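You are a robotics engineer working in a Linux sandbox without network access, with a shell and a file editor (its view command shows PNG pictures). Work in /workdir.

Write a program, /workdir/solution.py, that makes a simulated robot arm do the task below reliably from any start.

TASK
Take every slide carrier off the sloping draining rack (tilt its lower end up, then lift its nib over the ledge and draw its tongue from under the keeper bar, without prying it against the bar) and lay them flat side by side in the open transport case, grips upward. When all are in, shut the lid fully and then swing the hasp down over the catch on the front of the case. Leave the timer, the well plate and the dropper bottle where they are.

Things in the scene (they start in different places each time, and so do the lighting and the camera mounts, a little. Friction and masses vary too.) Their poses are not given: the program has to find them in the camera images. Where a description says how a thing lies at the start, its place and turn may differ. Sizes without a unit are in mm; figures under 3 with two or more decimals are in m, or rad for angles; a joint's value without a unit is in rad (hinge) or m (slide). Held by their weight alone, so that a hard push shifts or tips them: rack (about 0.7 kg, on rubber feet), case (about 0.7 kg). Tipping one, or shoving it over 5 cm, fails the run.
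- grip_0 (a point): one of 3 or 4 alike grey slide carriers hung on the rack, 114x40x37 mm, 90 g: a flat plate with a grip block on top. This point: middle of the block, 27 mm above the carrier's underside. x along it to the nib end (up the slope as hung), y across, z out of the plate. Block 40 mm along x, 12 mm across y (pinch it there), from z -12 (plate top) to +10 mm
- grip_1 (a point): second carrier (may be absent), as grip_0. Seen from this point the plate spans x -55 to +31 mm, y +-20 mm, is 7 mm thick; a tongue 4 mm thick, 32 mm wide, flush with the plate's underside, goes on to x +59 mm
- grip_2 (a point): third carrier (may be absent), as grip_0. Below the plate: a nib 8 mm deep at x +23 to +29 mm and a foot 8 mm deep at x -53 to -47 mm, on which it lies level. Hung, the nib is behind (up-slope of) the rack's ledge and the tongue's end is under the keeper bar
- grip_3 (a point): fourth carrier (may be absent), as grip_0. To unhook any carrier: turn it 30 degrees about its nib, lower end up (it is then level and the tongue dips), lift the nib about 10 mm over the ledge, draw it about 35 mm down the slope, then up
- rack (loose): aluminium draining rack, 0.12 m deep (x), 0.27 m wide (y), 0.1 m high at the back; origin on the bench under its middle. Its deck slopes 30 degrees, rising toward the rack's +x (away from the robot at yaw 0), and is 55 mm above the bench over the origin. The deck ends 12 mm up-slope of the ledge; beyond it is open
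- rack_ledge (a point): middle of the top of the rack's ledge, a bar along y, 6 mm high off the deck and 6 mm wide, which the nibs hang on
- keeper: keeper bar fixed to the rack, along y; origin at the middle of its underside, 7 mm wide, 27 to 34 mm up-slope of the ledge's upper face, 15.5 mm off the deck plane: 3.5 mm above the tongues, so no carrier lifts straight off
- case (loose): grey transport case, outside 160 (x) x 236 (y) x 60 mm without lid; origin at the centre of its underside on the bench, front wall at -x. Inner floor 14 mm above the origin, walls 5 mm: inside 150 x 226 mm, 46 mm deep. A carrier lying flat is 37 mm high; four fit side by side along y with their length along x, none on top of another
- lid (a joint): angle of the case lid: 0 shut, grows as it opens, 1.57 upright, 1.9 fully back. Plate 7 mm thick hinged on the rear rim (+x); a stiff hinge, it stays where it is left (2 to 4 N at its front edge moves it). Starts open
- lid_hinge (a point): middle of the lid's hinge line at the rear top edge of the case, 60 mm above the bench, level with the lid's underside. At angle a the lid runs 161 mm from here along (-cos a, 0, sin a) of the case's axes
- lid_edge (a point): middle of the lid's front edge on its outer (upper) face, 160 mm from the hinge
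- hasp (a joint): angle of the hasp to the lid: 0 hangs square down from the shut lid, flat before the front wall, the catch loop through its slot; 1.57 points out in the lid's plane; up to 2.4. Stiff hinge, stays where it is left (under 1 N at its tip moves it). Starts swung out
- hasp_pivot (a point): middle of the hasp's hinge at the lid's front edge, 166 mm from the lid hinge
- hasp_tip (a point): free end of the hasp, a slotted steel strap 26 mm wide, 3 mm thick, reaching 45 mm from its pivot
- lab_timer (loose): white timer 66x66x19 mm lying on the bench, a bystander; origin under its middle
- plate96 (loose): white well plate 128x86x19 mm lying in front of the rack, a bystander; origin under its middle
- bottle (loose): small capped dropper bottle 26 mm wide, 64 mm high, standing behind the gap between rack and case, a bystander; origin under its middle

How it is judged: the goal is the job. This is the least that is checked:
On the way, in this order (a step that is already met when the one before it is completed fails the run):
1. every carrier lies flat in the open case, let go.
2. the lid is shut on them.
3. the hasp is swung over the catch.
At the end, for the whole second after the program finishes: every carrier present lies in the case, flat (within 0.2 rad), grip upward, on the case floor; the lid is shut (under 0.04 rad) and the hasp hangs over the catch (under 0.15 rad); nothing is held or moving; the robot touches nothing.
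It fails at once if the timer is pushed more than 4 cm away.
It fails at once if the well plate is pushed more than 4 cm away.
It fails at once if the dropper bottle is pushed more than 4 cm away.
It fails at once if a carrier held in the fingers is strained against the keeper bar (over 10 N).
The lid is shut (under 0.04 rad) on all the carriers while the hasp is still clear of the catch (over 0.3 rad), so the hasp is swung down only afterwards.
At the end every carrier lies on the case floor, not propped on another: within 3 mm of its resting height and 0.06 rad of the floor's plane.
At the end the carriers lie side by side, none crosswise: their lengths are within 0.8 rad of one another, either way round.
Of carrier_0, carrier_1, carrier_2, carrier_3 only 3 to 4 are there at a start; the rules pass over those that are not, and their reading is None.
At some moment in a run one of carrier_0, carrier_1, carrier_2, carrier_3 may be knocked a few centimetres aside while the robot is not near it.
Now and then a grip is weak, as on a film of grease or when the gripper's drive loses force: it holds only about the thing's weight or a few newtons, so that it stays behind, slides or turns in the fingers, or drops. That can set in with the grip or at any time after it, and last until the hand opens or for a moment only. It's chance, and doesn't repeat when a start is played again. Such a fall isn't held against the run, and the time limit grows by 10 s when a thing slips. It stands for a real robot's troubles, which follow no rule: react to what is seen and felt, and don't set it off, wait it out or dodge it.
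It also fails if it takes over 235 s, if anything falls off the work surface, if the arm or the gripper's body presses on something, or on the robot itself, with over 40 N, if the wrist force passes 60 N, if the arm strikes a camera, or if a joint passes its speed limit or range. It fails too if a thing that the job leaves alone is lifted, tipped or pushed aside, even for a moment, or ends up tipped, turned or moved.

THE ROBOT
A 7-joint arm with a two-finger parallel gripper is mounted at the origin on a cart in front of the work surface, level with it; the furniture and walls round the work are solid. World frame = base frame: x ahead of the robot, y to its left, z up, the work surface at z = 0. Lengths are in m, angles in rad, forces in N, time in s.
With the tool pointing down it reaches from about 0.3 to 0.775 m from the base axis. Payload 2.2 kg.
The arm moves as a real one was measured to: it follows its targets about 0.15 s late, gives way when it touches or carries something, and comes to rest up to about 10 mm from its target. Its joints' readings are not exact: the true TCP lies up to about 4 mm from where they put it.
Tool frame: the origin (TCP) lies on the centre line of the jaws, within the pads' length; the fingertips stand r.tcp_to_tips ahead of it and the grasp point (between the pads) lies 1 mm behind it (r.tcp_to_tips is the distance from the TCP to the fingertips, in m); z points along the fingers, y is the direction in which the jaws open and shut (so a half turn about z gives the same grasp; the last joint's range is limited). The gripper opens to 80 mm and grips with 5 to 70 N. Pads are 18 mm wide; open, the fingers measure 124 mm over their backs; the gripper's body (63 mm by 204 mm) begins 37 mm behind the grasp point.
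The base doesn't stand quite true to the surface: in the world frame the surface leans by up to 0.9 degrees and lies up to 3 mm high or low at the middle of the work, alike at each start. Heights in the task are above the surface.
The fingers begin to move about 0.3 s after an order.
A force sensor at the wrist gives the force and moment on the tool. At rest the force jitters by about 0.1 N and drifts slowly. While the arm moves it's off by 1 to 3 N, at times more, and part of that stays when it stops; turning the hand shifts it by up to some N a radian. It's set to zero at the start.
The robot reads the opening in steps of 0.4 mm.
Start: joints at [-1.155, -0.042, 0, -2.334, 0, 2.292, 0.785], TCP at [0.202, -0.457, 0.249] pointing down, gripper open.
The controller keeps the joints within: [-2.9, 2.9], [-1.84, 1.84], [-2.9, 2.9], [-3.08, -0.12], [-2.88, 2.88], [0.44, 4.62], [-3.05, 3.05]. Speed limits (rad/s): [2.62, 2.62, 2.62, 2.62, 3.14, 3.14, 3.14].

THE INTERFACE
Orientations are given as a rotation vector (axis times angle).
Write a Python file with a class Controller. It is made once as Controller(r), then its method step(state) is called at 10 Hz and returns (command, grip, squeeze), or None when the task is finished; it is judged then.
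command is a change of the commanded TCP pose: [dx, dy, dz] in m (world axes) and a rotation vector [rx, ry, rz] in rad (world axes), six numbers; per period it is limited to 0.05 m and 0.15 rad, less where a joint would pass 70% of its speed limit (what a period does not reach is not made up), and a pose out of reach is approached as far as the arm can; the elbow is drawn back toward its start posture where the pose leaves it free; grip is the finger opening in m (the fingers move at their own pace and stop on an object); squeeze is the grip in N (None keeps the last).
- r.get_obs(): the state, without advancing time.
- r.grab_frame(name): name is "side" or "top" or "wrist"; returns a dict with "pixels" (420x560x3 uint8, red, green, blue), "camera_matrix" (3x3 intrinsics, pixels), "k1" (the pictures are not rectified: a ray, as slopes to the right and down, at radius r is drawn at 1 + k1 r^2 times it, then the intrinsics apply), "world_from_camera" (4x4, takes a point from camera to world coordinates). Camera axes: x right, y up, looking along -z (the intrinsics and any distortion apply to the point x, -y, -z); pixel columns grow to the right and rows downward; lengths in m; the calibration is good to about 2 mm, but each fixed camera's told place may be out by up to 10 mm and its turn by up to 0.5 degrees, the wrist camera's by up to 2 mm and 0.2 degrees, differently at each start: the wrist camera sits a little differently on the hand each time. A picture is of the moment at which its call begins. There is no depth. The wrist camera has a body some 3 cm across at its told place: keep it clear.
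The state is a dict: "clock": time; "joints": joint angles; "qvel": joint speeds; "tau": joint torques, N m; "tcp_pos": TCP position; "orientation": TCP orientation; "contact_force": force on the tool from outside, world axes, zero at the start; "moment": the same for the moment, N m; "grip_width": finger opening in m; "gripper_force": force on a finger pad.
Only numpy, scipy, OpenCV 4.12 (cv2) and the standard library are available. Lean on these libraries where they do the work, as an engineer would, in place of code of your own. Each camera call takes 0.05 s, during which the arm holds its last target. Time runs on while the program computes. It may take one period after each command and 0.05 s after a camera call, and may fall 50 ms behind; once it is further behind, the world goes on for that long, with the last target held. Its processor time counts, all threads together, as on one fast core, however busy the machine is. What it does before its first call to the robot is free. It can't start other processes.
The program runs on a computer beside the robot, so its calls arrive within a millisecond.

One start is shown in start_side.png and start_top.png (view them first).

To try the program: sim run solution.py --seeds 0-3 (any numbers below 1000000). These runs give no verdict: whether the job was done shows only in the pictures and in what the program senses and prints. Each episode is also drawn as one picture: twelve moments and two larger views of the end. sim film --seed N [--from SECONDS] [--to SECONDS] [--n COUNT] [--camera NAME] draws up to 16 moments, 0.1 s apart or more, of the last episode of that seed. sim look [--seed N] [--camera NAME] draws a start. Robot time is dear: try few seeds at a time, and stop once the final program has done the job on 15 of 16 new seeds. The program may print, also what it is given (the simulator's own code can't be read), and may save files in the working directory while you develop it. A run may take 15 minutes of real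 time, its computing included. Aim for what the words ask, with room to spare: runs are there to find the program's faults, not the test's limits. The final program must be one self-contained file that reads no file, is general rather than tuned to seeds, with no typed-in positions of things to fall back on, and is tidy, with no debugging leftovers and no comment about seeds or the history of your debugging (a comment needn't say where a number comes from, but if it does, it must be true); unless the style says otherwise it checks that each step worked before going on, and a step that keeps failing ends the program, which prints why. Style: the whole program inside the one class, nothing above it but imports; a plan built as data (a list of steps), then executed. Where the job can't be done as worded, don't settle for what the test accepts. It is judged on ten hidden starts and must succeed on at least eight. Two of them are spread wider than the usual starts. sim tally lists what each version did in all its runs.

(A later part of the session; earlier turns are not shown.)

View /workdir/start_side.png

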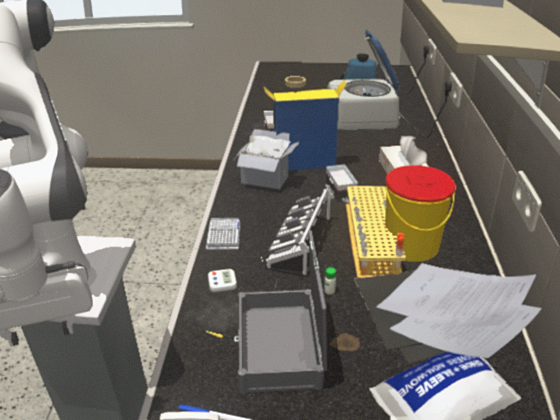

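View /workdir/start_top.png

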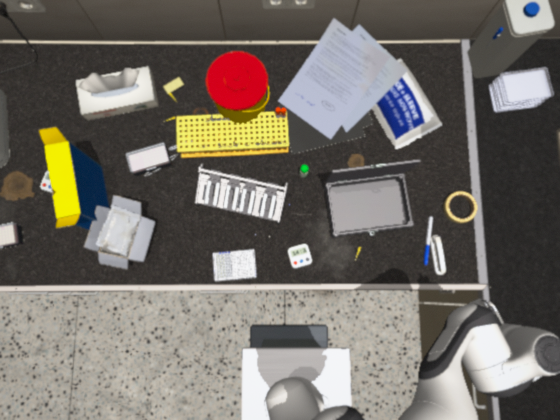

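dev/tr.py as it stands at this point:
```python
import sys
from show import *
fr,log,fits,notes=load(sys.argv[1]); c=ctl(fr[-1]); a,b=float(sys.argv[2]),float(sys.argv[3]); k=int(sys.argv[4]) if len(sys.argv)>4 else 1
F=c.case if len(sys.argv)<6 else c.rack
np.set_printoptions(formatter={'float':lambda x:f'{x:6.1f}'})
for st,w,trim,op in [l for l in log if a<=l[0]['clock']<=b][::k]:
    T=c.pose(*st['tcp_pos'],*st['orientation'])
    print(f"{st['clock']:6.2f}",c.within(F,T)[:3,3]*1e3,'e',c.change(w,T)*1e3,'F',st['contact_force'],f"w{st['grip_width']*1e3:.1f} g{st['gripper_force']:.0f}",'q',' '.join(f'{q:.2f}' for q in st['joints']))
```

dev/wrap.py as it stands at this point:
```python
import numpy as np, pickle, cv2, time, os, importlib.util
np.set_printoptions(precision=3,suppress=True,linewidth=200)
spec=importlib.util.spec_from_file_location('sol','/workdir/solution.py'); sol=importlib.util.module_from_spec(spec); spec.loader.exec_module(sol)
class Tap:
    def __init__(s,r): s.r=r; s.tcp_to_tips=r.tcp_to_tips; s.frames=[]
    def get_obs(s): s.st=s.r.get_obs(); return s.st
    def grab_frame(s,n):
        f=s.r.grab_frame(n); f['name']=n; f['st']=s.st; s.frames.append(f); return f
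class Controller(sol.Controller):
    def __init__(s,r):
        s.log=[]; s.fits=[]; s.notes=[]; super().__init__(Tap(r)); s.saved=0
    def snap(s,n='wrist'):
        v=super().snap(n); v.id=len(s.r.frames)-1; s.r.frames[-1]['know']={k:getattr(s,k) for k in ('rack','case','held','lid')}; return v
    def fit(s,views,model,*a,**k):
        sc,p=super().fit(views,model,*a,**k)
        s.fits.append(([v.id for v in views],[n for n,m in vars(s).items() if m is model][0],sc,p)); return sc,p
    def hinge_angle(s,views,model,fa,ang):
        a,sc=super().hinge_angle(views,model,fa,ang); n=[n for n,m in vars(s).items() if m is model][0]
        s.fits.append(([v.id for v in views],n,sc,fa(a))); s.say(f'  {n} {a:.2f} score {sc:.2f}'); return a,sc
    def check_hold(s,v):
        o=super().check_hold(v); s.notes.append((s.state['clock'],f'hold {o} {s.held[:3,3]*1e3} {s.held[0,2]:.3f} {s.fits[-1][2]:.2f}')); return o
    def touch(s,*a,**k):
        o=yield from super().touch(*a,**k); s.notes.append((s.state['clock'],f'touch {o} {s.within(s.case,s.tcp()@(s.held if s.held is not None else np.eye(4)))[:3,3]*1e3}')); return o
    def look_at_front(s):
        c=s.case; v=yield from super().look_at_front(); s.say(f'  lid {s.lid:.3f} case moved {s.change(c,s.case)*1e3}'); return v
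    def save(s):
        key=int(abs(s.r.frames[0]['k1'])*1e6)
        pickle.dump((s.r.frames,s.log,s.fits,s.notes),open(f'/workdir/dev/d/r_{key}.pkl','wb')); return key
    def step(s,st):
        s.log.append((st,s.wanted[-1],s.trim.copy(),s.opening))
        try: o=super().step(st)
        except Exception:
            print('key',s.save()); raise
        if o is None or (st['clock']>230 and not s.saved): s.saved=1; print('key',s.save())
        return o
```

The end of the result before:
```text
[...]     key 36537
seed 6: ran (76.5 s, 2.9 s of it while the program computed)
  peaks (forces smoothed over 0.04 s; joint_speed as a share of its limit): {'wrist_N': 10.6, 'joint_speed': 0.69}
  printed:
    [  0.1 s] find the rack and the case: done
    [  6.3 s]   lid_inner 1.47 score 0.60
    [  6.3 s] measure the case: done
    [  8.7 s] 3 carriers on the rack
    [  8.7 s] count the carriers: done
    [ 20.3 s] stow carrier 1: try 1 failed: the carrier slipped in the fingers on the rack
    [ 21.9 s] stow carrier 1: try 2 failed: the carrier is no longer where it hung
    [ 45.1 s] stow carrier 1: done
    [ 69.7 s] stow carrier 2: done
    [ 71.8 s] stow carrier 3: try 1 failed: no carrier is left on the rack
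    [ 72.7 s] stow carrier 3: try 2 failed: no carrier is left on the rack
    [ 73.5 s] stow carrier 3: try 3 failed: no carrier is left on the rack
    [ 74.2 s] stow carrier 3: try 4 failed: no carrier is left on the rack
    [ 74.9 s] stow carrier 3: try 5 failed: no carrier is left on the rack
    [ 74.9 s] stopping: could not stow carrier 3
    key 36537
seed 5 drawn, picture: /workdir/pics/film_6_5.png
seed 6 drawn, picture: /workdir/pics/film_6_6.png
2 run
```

```bash
cd /workdir/dev; sed -i "s/key=int(abs(s.r.frames\[0\]\['k1'\])\*1e6)/key=int(abs(s.r.frames[0]['world_from_camera'][0,3])*1e7)%10000/" wrap.py; cp d/r_36537.pkl d/r_6a.pkl; python3 show.py 6a; python3 tr.py 6a 14 21 2 r
```

View /workdir/m.png

View /workdir/pics/film_6_5.png

View /workdir/pics/film_6_6.png

```text
[(0, 0.1), (1, 6.1), (2, 8.4), (3, 10.2), (4, 14.3), (5, 18.8), (6, 19.9), (7, 23.9), (8, 31.4), (9, 34.2), (10, 37.6), (11, 42.1), (12, 43.1), (13, 47.5), (14, 55.0), (15, 57.8), (16, 61.3), (17, 65.2), (18, 66.4), (19, 71.2), (20, 78.4), (21, 97.3), (22, 111.4)]
14.3 hold (np.float64(0.0017019039919298358), np.float64(0.024434896170329665)) [-0.332  1.201  2.275] 0.024 0.93
18.8 hold (np.float64(0.00037663943937613564), np.float64(0.010299091597032985)) [-0.395  1.119  2.638] 0.015 0.92
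19.9 hold (np.float64(0.00014738720740471202), np.float64(0.008093124650037888)) [-0.432  1.146  2.778] 0.008 0.93
23.9 hold (np.float64(0.00024313134282051463), np.float64(0.02013160779968343)) [-0.302  1.344  2.832] -0.012 0.90
28.9 touch True [ -5.395 -69.667  41.619]
37.6 hold (np.float64(0.0022675345326983202), np.float64(0.009645555514074585)) [-1.567  1.086  0.512] -0.001 0.93
42.1 hold (np.float64(0.00027433442596656464), np.float64(0.007703979349933002)) [-1.55   1.193  0.26 ] 0.007 0.93
43.1 hold (np.float64(0.00012302423709572834), np.float64(0.002471426475482051)) [-1.599  1.154  0.366] 0.006 0.93
47.5 hold (np.float64(0.0003012036261814854), np.float64(0.021476224764844627)) [-1.444  1.41   0.401] -0.015 0.90
52.6 touch True [-5.507 -9.162 42.027]
61.3 hold (np.float64(0.0017343989926777955), np.float64(0.010120641708423478)) [0.536 1.27  1.03 ] 0.010 0.92
65.2 hold (np.float64(0.000122693567218789), np.float64(0.0022344131494383994)) [0.497 1.253 1.145] 0.008 0.93
66.4 hold (np.float64(0.00010310043249559753), np.float64(0.0033609860202064154)) [0.516 1.292 1.051] 0.011 0.93
71.2 hold (np.float64(0.0003833453632721737), np.float64(0.020284400100917428)) [0.51  1.355 1.429] -0.009 0.90
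76.0 touch True [-5.352 51.534 41.59 ]
95.7 touch True [-58.259  62.584  76.767]
107.3 touch True [-98.948   0.289  29.272]
 14.06 [ -15.3  -80.8   82.6] e [  -0.2    0.3    0.4    1.9   -0.8   -1.2] F [   0.3   -1.2    0.3] w14.4 g0 q 0.04 0.46 0.02 -2.19 -1.75 3.02 -0.39
 14.26 [ -15.3  -80.8   82.6] e [  -0.2    0.3    0.5    2.1   -0.6   -1.1] F [   0.3   -1.1    0.0] w11.7 g30 q 0.03 0.46 0.02 -2.19 -1.75 3.02 -0.40
 14.51 [ -15.4  -80.8   82.6] e [  -0.3    0.2   -0.3    0.3   -7.1    1.3] F [   0.8   -1.0   -0.4] w11.7 g30 q 0.03 0.46 0.03 -2.19 -1.75 3.01 -0.40
 14.71 [ -15.2  -81.0   82.8] e [  -0.3   -0.0   -1.5   -6.7  -21.6    9.8] F [   0.0   -0.9   -0.3] w11.7 g30 q 0.02 0.46 0.03 -2.19 -1.74 3.01 -0.42
 14.91 [ -13.6  -80.4   84.7] e [   1.0    0.3   -1.5  -12.3  -33.6    6.5] F [   0.0   -0.9   -1.2] w11.7 g30 q 0.02 0.46 0.04 -2.20 -1.64 3.01 -0.52
 15.11 [ -11.6  -80.4   87.9] e [   2.5   -0.2   -0.8  -14.1  -42.1   -0.6] F [  -0.0   -0.9   -1.2] w11.7 g30 q 0.01 0.45 0.05 -2.22 -1.46 3.01 -0.69
 15.31 [ -11.0  -79.2   90.8] e [   2.7    1.0   -0.2   -7.6  -44.7   -1.9] F [   0.4   -1.3   -1.5] w11.7 g30 q -0.02 0.44 0.08 -2.24 -1.24 3.01 -0.90
 15.51 [ -10.3  -82.1   92.0] e [   2.0   -1.8   -1.1  -10.9  -40.8   -5.5] F [   0.5   -1.3   -1.8] w11.7 g30 q -0.07 0.43 0.14 -2.26 -1.04 2.97 -1.11
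 15.71 [ -11.0  -82.3   93.8] e [   0.4   -1.7   -1.4  -12.5  -34.1   -4.5] F [   0.8   -1.3   -1.8] w11.7 g30 q -0.12 0.43 0.21 -2.27 -0.86 2.92 -1.28
 15.91 [ -12.7  -82.5   95.3] e [  -2.2   -1.4   -1.9  -11.6  -27.9   -2.6] F [   0.1   -1.3   -1.0] w11.7 g30 q -0.16 0.42 0.26 -2.27 -0.71 2.87 -1.42
 16.11 [ -12.5  -82.9   97.3] e [  -3.2   -1.7   -1.9  -10.9  -26.1   -1.0] F [   0.7   -1.3   -0.8] w11.7 g30 q -0.18 0.42 0.30 -2.26 -0.59 2.81 -1.54
 16.31 [ -11.3  -82.6  100.3] e [  -3.1   -1.4   -0.9  -12.1  -26.1    0.2] F [   1.2   -1.5   -0.9] w11.7 g30 q -0.19 0.42 0.32 -2.24 -0.49 2.75 -1.63
 16.51 [ -10.2  -82.7  103.8] e [  -3.3   -1.4    0.7  -14.3  -26.6    1.0] F [   1.3   -0.8   -0.7] w11.7 g30 q -0.19 0.42 0.33 -2.21 -0.40 2.69 -1.70
 16.71 [  -9.4  -83.9  107.6] e [  -3.8   -2.5    2.8  -14.8  -24.3    1.1] F [   1.6   -0.8   -0.8] w11.7 g30 q -0.19 0.42 0.34 -2.18 -0.33 2.62 -1.77
 16.91 [  -8.6  -84.8  110.7] e [  -4.1   -3.4    4.7  -10.5  -15.3    1.4] F [   1.1   -1.4   -1.2] w11.7 g30 q -0.19 0.42 0.34 -2.15 -0.27 2.56 -1.82
 17.11 [  -7.9  -81.5  109.9] e [  -3.4   -0.2    3.1    0.3   -3.0    2.9] F [   1.6   -1.2   -1.1] w11.7 g30 q -0.19 0.44 0.34 -2.12 -0.23 2.52 -1.85
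 17.31 [  -6.3  -79.0  107.4] e [  -1.5    2.0    0.3    5.8    7.3    2.6] F [   1.4   -1.7   -0.4] w11.7 g30 q -0.17 0.45 0.33 -2.10 -0.20 2.49 -1.87
 17.51 [  -3.6  -80.0  106.2] e [   0.9    0.5   -0.9    2.6    9.3   -0.7] F [   1.6   -1.7   -1.0] w11.7 g30 q -0.14 0.46 0.30 -2.09 -0.19 2.49 -1.88
 17.71 [  -3.0  -79.6  105.7] e [   1.5    0.8   -1.4    0.0    9.6   -0.5] F [   1.3   -1.2   -1.6] w11.7 g30 q -0.12 0.46 0.28 -2.09 -0.18 2.49 -1.89
 17.91 [  -3.1  -80.0  104.7] e [   1.4    0.5   -2.4   -0.2   11.9    0.7] F [   1.4   -1.6   -1.2] w11.7 g30 q -0.10 0.46 0.26 -2.09 -0.17 2.49 -1.90
 18.11 [  -3.0  -80.1  104.6] e [   1.4    0.4   -2.5    0.4   12.9    0.2] F [   1.8   -1.2   -1.1] w11.7 g30 q -0.09 0.45 0.24 -2.09 -0.15 2.49 -1.91
 18.31 [  -2.7  -79.8  105.8] e [   1.8    0.6   -1.3   -1.3   11.3   -0.4] F [   0.9   -0.9   -1.0] w11.7 g30 q -0.07 0.45 0.23 -2.09 -0.14 2.49 -1.91
 18.51 [  -2.3  -79.9  107.1] e [   2.2    0.4    0.0   -1.8    9.6    0.9] F [   1.6   -1.8   -1.2] w11.7 g30 q -0.05 0.45 0.21 -2.09 -0.13 2.49 -1.92
 18.71 [  -3.2  -80.5  107.3] e [   1.2    0.0    0.2   -1.3    9.6    0.4] F [   1.6   -1.1   -1.1] w11.7 g30 q -0.04 0.44 0.20 -2.09 -0.12 2.49 -1.93
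 18.96 [  -4.6  -80.5  107.0] e [  -0.2    0.2   -0.3   -1.6    4.7   -0.2] F [   1.3   -0.7   -1.2] w11.7 g30 q -0.02 0.44 0.18 -2.10 -0.11 2.50 -1.93
 19.16 [  -4.8  -80.6  107.3] e [  -0.4    0.2   -0.8   -0.3    1.8    1.4] F [   1.1   -1.2   -0.8] w11.7 g30 q -0.02 0.43 0.17 -2.10 -0.10 2.51 -1.94
 19.36 [  -4.2  -80.9  108.4] e [   0.1   -0.2   -0.4    0.8    0.0    0.2] F [   1.3   -1.0   -1.0] w11.7 g30 q -0.01 0.43 0.16 -2.10 -0.09 2.51 -1.95
 19.56 [  -4.2  -80.5  109.1] e [   0.2    0.1   -0.4   -0.5   -1.0   -0.8] F [   1.5   -1.4   -1.1] w11.7 g30 q 0.01 0.43 0.15 -2.11 -0.09 2.51 -1.95
 19.76 [  -4.5  -80.4  109.3] e [  -0.1    0.3   -0.9   -0.0   -0.6    1.3] F [   1.3   -1.0   -1.3] w11.7 g30 q 0.01 0.43 0.14 -2.11 -0.08 2.51 -1.96
 20.01 [  -3.8  -81.1  110.5] e [   1.4   -0.7    0.4    0.4   -1.5   -0.7] F [   1.1   -1.8   -1.0] w11.7 g30 q 0.02 0.43 0.13 -2.11 -0.07 2.51 -1.96
 20.21 [  -6.6  -80.1  109.9] e [   3.7   -0.1   -0.4   -1.0    5.7   -1.5] F [   1.5   -1.4   -1.2] w11.7 g30 q 0.03 0.42 0.13 -2.11 -0.07 2.51 -1.96
 20.41 [ -12.1  -78.8  110.2] e [   6.2    0.7   -0.2   -1.1    8.9   -1.0] F [   1.7   -1.0   -1.7] w11.7 g30 q 0.04 0.41 0.12 -2.13 -0.06 2.52 -1.96
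 20.61 [ -20.3  -79.7  110.0] e [   5.7   -0.1    0.2   -0.9    6.8   -0.8] F [   1.8   -0.4   -1.2] w11.7 g30 q 0.05 0.39 0.12 -2.17 -0.06 2.55 -1.96
 20.81 [ -29.1  -79.9  109.5] e [   4.6   -0.1    0.9   -0.3    2.8    1.2] F [   0.4   -1.4   -1.3] w11.7 g30 q 0.06 0.37 0.11 -2.20 -0.05 2.57 -1.96
```

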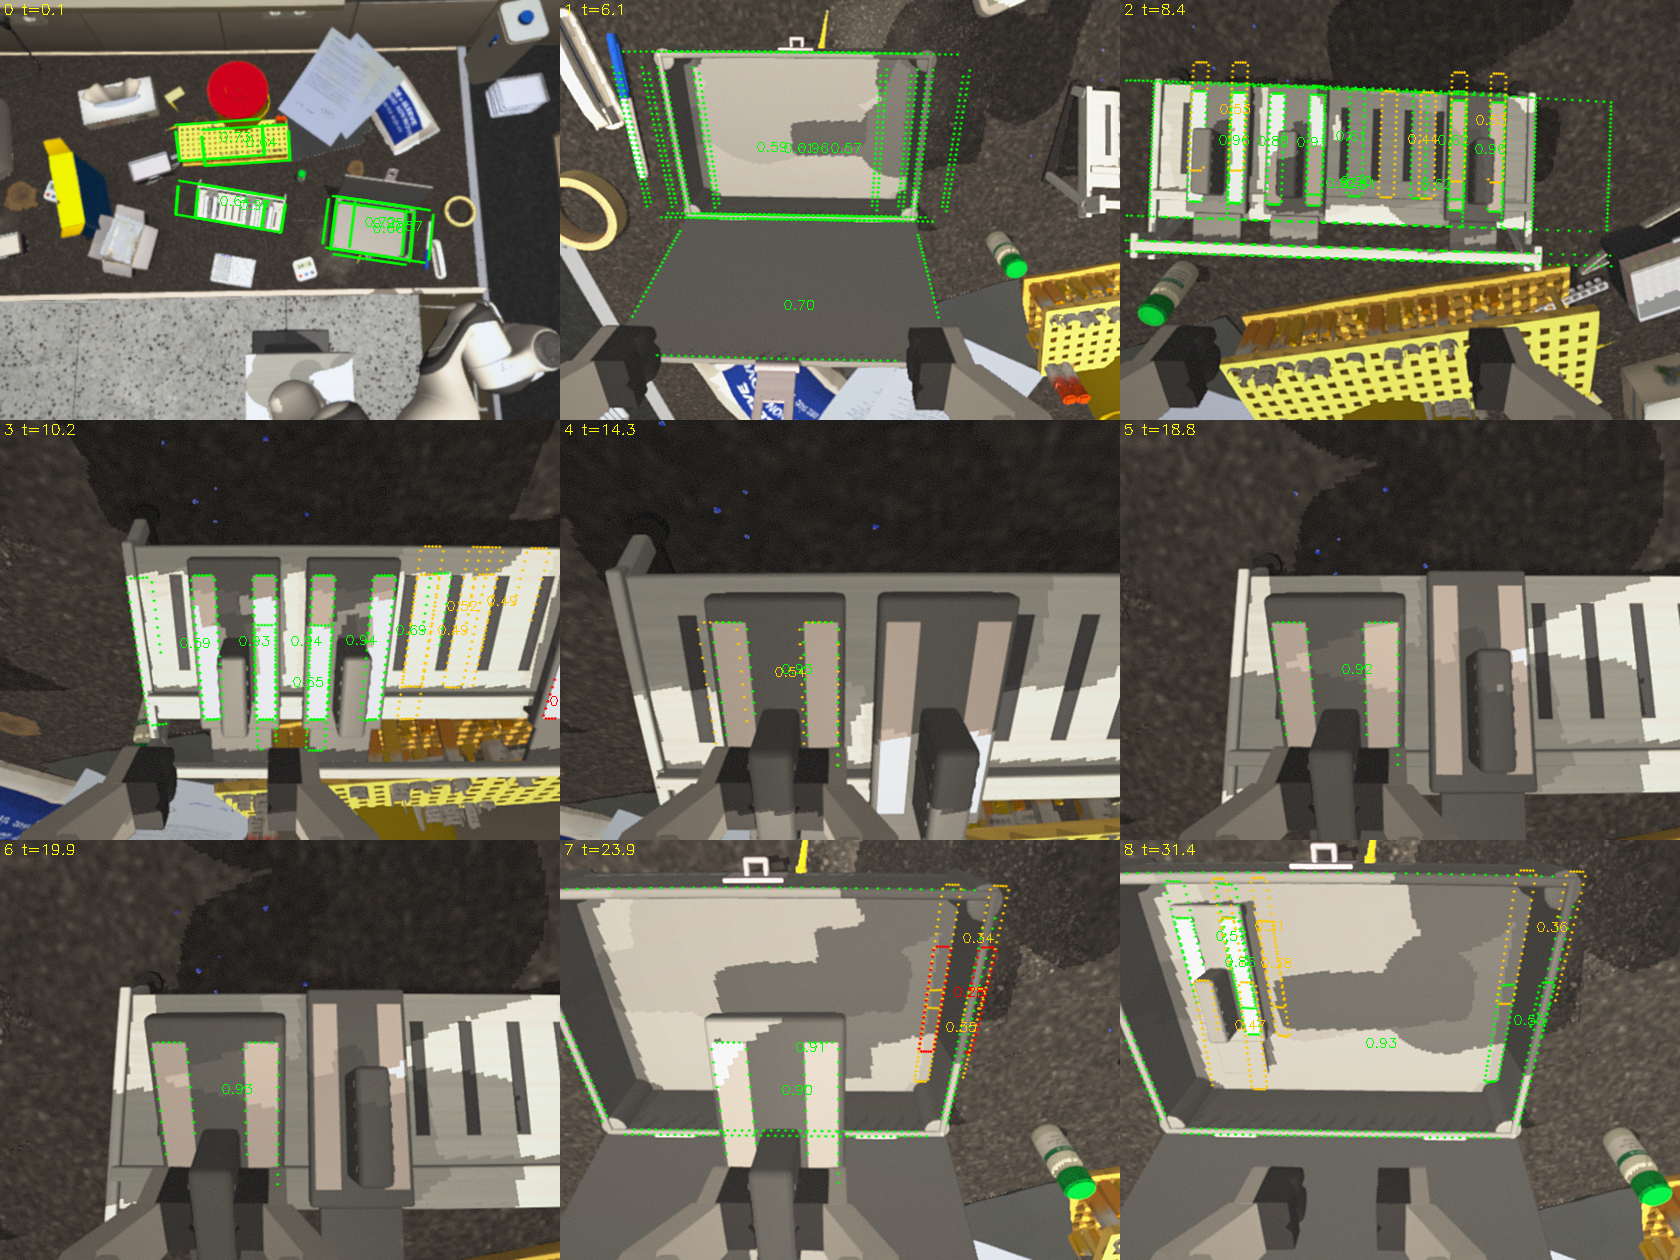

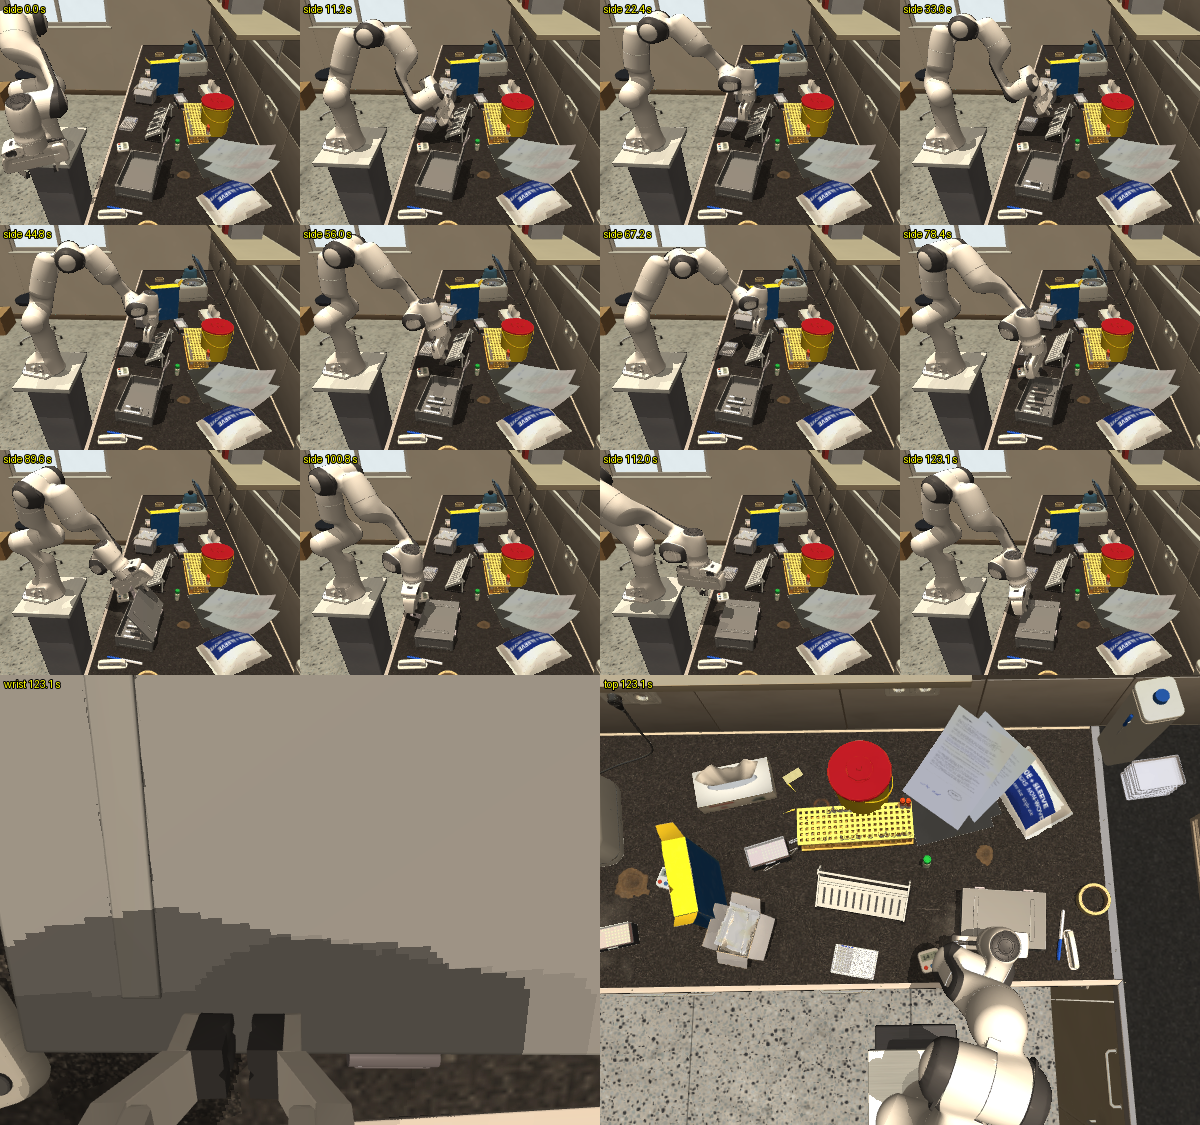

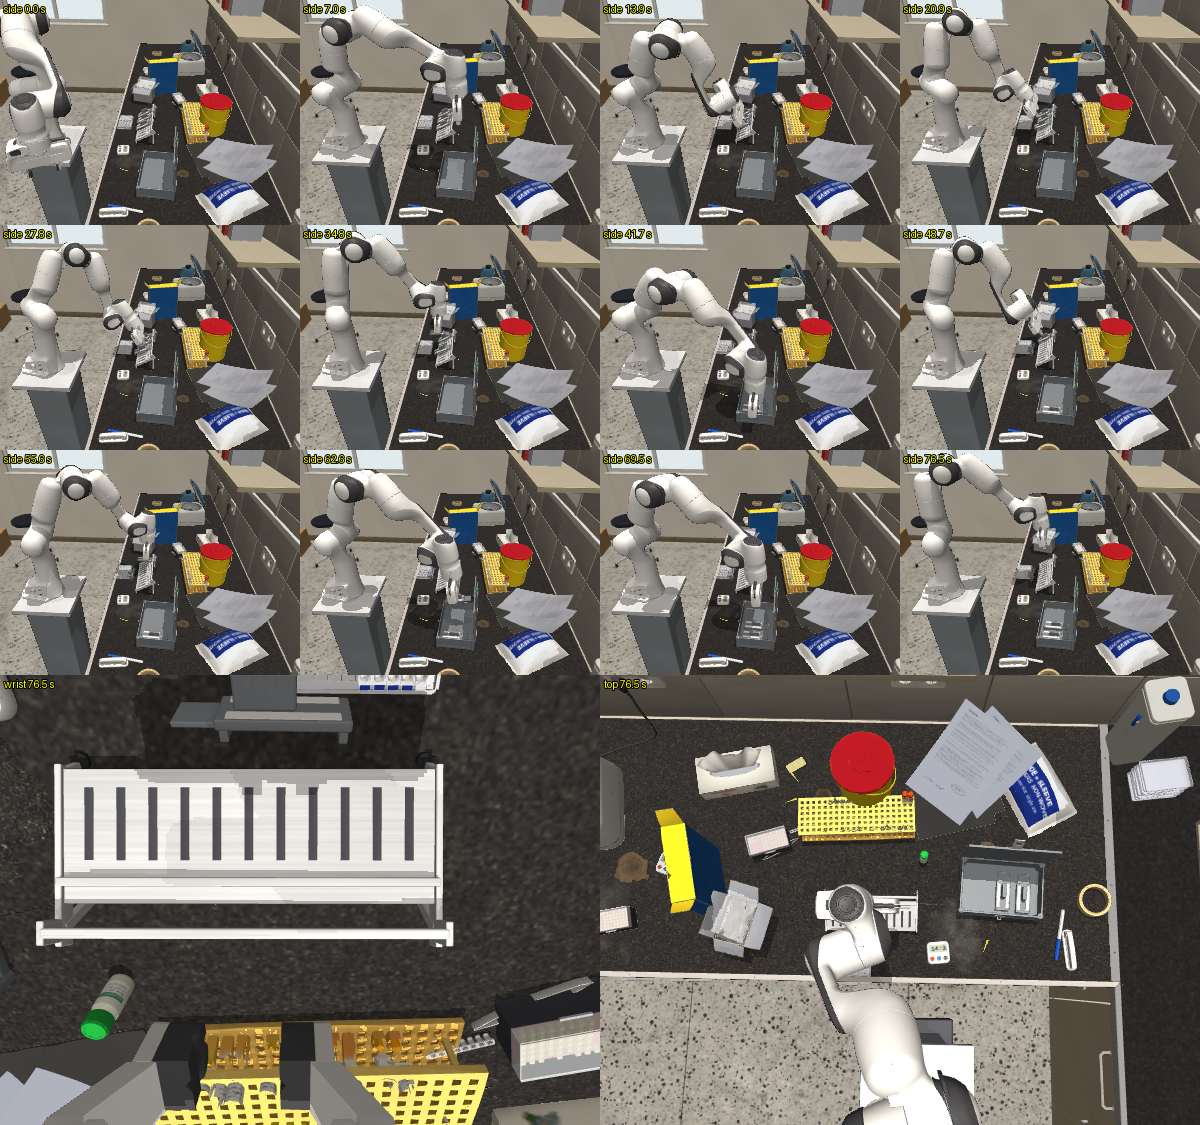

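```bash
cd /workdir; sim film --seed 6 --from 14.5 --to 22 --n 16 --camera wrist; cd dev; python3 show.py 6a 20 21 22; python3 tr.py 6a 82 96 3
```

View /workdir/pics/part_6_0.png

View /workdir/m.png

```text
picture: /workdir/pics/part_1_6.png
 82.04 [  76.1   63.1  254.7] e [ -29.9   10.3    6.5   18.6  -66.7  -42.4] F [  -0.7   -1.9   -0.7] w49.9 g0 q -0.34 0.30 0.05 -1.85 0.02 2.09 -0.88
 82.34 [ 112.2   57.8  246.7] e [  -7.4    4.3    0.6   26.2  -35.7  -39.6] F [   1.2   -2.6   -0.9] w49.9 g0 q -0.34 0.44 0.05 -1.65 0.01 1.99 -0.87
 82.64 [ 119.8   56.1  246.7] e [   0.0    2.1    0.7   18.5   -8.5  -26.3] F [  -0.2   -1.6    0.1] w49.9 g0 q -0.33 0.48 0.05 -1.58 -0.01 1.93 -0.87
 82.94 [ 121.0   54.8  246.9] e [   1.3    0.6    2.2    1.2    3.2  -14.0] F [   0.5   -1.8   -0.2] w49.9 g0 q -0.32 0.49 0.04 -1.56 -0.03 1.92 -0.87
 83.24 [ 119.9   53.3  243.1] e [   1.8   -1.0   10.6   -2.4   10.5  -12.7] F [   1.0   -1.7    1.1] w49.9 g0 q -0.32 0.50 0.04 -1.56 -0.04 1.92 -0.88
 83.54 [ 116.0   54.3  224.3] e [   0.2   -0.1    8.0    3.0   29.7   -9.2] F [   0.2   -1.9    0.2] w49.9 g0 q -0.31 0.52 0.04 -1.58 -0.04 1.94 -0.88
 83.84 [ 113.8   54.1  210.4] e [   0.0   -0.5    8.9    0.3   22.2   -6.4] F [   0.7   -1.7   -0.4] w49.9 g0 q -0.31 0.52 0.03 -1.61 -0.04 1.98 -0.88
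 84.14 [ 112.6   54.3  197.1] e [  -0.5   -0.3   -0.3   -1.8   15.2   -3.3] F [  -0.0   -1.9   -0.6] w49.9 g0 q -0.31 0.53 0.03 -1.64 -0.04 2.02 -0.88
 84.44 [ 114.0   53.9  196.8] e [   0.8   -0.8   -0.7   -4.4    7.7   -0.9] F [   0.1   -2.1   -0.1] w49.9 g0 q -0.31 0.53 0.03 -1.64 -0.04 2.03 -0.89
 84.74 [ 114.0   53.8  196.8] e [   0.8   -0.9   -0.7   -5.7    7.9   -0.4] F [   0.1   -1.7   -0.2] w24.2 g0 q -0.31 0.53 0.03 -1.64 -0.04 2.03 -0.89
 85.04 [ 114.2   53.7  196.7] e [   1.1   -1.0   -0.8   -6.8    6.8    1.6] F [  -0.5   -1.8    1.9] w6.8 g6 q -0.30 0.53 0.02 -1.64 -0.04 2.03 -0.89
 85.34 [ 114.3   53.7  196.6] e [   3.7   -1.4    0.3   -4.7   23.9    2.6] F [  -1.7   -1.0    4.0] w6.8 g50 q -0.30 0.53 0.02 -1.64 -0.04 2.03 -0.89
 85.64 [ 113.5   53.7  196.6] e [  11.2   -2.7    1.1   -3.0   55.3    4.3] F [   0.2   -1.3    6.2] w6.8 g50 q -0.30 0.51 0.02 -1.68 -0.04 2.08 -0.89
 85.94 [ 104.4   54.5  197.7] e [  13.6   -3.2    1.7   -6.0   73.5    5.6] F [  -0.1   -1.7    7.4] w6.8 g50 q -0.30 0.44 0.02 -1.79 -0.03 2.20 -0.90
 86.24 [  92.2   55.5  198.2] e [  13.1   -3.1    2.7   -7.4   72.8    5.6] F [  -2.0   -2.2    8.5] w6.8 g50 q -0.30 0.37 0.01 -1.93 -0.02 2.35 -0.91
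 86.54 [  80.0   56.5  197.6] e [  12.5   -3.1    3.6   -6.7   70.2    5.6] F [  -2.0   -1.0    8.4] w6.8 g50 q -0.31 0.31 0.01 -2.05 0.00 2.50 -0.93
 86.84 [  67.8   57.5  195.9] e [  11.7   -3.0    4.3   -5.8   67.3    5.7] F [  -3.0   -0.2    9.7] w6.8 g50 q -0.31 0.26 0.01 -2.17 0.04 2.65 -0.96
 87.14 [  55.9   58.6  193.0] e [  10.8   -2.8    4.9   -3.1   63.2    6.8] F [  -4.0    0.2   10.4] w6.8 g50 q -0.33 0.22 0.03 -2.28 0.09 2.81 -1.01
 87.44 [  44.0   59.7  189.0] e [   9.8   -2.6    5.3    0.5   58.0    8.5] F [  -3.7    0.0   11.3] w6.8 g50 q -0.38 0.20 0.09 -2.37 0.19 2.97 -1.11
 87.74 [  31.1   61.0  183.6] e [   7.3   -1.9    5.1    0.7   56.0   11.7] F [  -0.7   -2.0    3.9] w6.8 g50 q -0.54 0.20 0.28 -2.45 0.37 3.13 -1.28
 88.04 [  19.7   61.9  176.8] e [   5.2   -1.7    4.2   -8.7   55.8    9.2] F [  -1.2   -1.0    7.3] w6.8 g50 q -0.85 0.24 0.61 -2.51 0.43 3.30 -1.38
 88.34 [  13.0   62.0  172.2] e [   3.4   -1.9    2.9  -20.1   35.4   17.5] F [  -2.7    0.9    8.9] w6.8 g50 q -1.02 0.30 0.76 -2.56 0.33 3.44 -1.35
 88.64 [  10.4   62.2  170.3] e [   1.3   -1.6    1.3  -22.9   14.0   23.4] F [  -2.6   -1.5    5.8] w6.8 g30 q -1.05 0.31 0.77 -2.58 0.24 3.49 -1.29
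 88.94 [   7.1   61.2  165.1] e [  -1.9   -2.4   -4.0  -16.5   19.1   29.2] F [  -1.2   -1.0   -0.8] w22.7 g0 q -1.05 0.32 0.74 -2.59 0.18 3.49 -1.25
 89.24 [   7.3   61.1  162.8] e [  -1.7   -2.4   -6.2  -11.8   19.2   28.3] F [  -1.2   -1.6   -0.2] w29.9 g0 q -1.02 0.32 0.70 -2.59 0.13 3.49 -1.20
 89.54 [   9.9   62.7  165.8] e [   9.0   -2.3  -13.3   -6.7    6.2   24.7] F [  -1.6   -3.1   -1.1] w29.9 g0 q -1.01 0.32 0.68 -2.59 0.07 3.50 -1.14
 89.84 [   3.7   65.8  185.5] e [  19.0   -1.4  -13.9   -7.0  -20.0   21.3] F [  -0.7   -1.0    0.3] w29.9 g0 q -1.07 0.25 0.71 -2.63 -0.07 3.50 -1.00
 90.14 [ -13.6   67.4  207.0] e [   9.7    0.2   -2.6   -2.8  -28.4   22.4] F [  -1.4   -0.8   -0.4] w29.9 g0 q -1.28 0.15 0.84 -2.68 -0.34 3.47 -0.77
 90.44 [ -21.8   74.9  219.4] e [  -1.6    8.8  -13.8    5.9  -61.4   30.8] F [  -1.2   -2.8   -0.3] w29.9 g0 q -1.47 0.10 0.97 -2.67 -0.70 3.43 -0.44
 90.74 [ -27.0   74.5  216.3] e [ -24.3   11.7  -28.4  -53.3 -164.4    6.1] F [  -1.7   -0.6   -0.9] w4.2 g0 q -1.88 0.15 1.37 -2.59 -1.07 3.20 -0.11
 91.04 [ -14.3   66.1  227.4] e [ -33.1    5.8  -17.1  -89.5 -364.2  -16.1] F [  -1.6   -1.6   -1.3] w0.4 g0 q -1.99 0.29 1.52 -2.53 -1.02 2.99 -0.18
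 91.34 [   2.4   60.8  236.2] e [ -28.0    1.0   19.5  -74.8 -320.0  -29.8] F [  -1.8   -1.2   -1.0] w0.4 g0 q -1.90 0.42 1.54 -2.40 -0.80 2.64 -0.36
 91.64 [  22.0   61.1  213.2] e [  -7.3   -0.3   14.8  -12.6  -52.0  -32.3] F [   1.7   -2.7    0.6] w0.4 g0 q -1.52 0.49 1.26 -2.17 -0.63 2.29 -0.47
 91.94 [  27.6   68.2  181.6] e [   9.0    4.7   -8.6   32.3   50.0  -14.5] F [   0.6   -1.3   -0.4] w0.4 g0 q -1.32 0.53 1.08 -2.08 -0.57 2.22 -0.53
 92.24 [  20.1   69.1  175.3] e [  15.2    3.9   -4.3   49.6   65.1   -6.4] F [   2.1   -2.8   -0.1] w0.4 g1 q -1.28 0.49 1.02 -2.10 -0.49 2.24 -0.58
 92.54 [   4.9   69.9  164.5] e [  13.0    3.8   -3.8   42.6   64.3   -5.0] F [   1.4   -2.4    1.6] w0.4 g1 q -1.23 0.42 0.94 -2.17 -0.42 2.31 -0.63
 92.84 [  -8.7   69.9  153.5] e [  10.6    2.9   -1.9   33.8   59.7   -5.2] F [   1.9   -1.8    1.6] w0.4 g1 q -1.16 0.36 0.85 -2.23 -0.37 2.38 -0.67
 93.14 [ -20.5   69.6  140.7] e [   8.6    2.0   -0.4   26.0   54.3   -4.6] F [   2.3   -1.3    0.9] w0.4 g1 q -1.09 0.33 0.76 -2.28 -0.33 2.44 -0.70
 93.44 [ -30.6   68.9  126.6] e [   6.3    0.8    0.8   19.8   49.5   -7.7] F [   1.3   -1.0    0.3] w0.4 g1 q -1.01 0.31 0.67 -2.33 -0.32 2.50 -0.71
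 93.74 [ -39.2   67.8  112.2] e [   3.6   -0.7    2.4   13.2   44.9  -14.5] F [   0.7   -0.6    1.4] w0.4 g1 q -0.94 0.31 0.59 -2.36 -0.31 2.56 -0.71
 94.04 [ -47.5   68.1   99.6] e [  -0.9   -0.4    5.2    3.6   42.6  -13.7] F [   0.9   -3.0    1.3] w0.4 g1 q -0.86 0.31 0.50 -2.39 -0.31 2.61 -0.71
 94.34 [ -51.9   69.2   89.0] e [  -4.3    1.0   -0.7    2.0   39.4   -7.5] F [   0.8   -1.5    1.0] w0.4 g1 q -0.80 0.32 0.44 -2.41 -0.30 2.65 -0.73
 94.64 [ -51.8   69.2   85.8] e [  -4.0    0.9    0.5    3.6   30.3   -0.9] F [  -1.0   -1.1    1.6] w0.4 g1 q -0.76 0.32 0.39 -2.41 -0.28 2.67 -0.75
 94.94 [ -51.5   69.3   82.2] e [  -3.4    0.9    2.6    0.7   18.6   -5.2] F [  -1.2   -1.7    1.1] w0.4 g1 q -0.71 0.32 0.35 -2.42 -0.26 2.70 -0.76
 95.24 [ -49.1   69.1   78.0] e [  -0.8    0.5    4.3   -0.7    5.3   -2.4] F [  -1.7   -1.3    2.0] w0.4 g1 q -0.67 0.33 0.31 -2.42 -0.24 2.73 -0.78
 95.54 [ -47.3   69.2   76.9] e [   0.5   -0.0   -0.0   -1.0   -1.7   -1.3] F [  -5.7   -0.2   15.1] w0.4 g7 q -0.63 0.33 0.28 -2.42 -0.22 2.74 -0.78
 95.84 [ -47.2   69.2   77.1] e [   0.6   -0.0   -5.7    2.7   -1.7   -1.3] F [  -3.8   -1.2    7.1] w0.4 g4 q -0.61 0.33 0.25 -2.42 -0.20 2.74 -0.81
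```

```text
The path /workdir/pics/part_6_0.png does not exist. Please provide a valid path.
```

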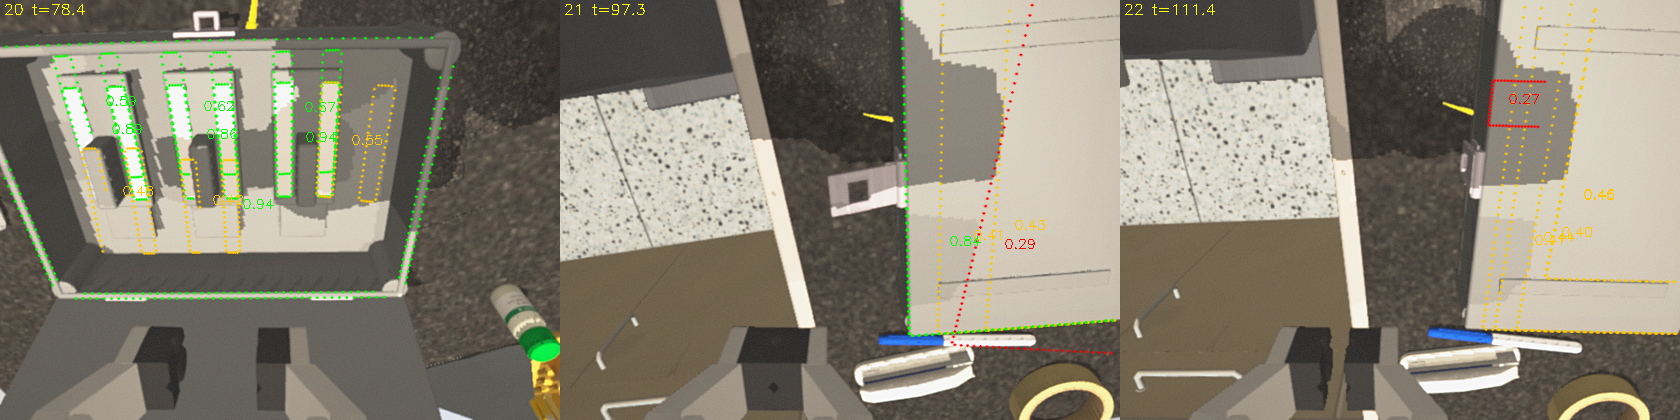

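View /workdir/pics/part_1_6.png

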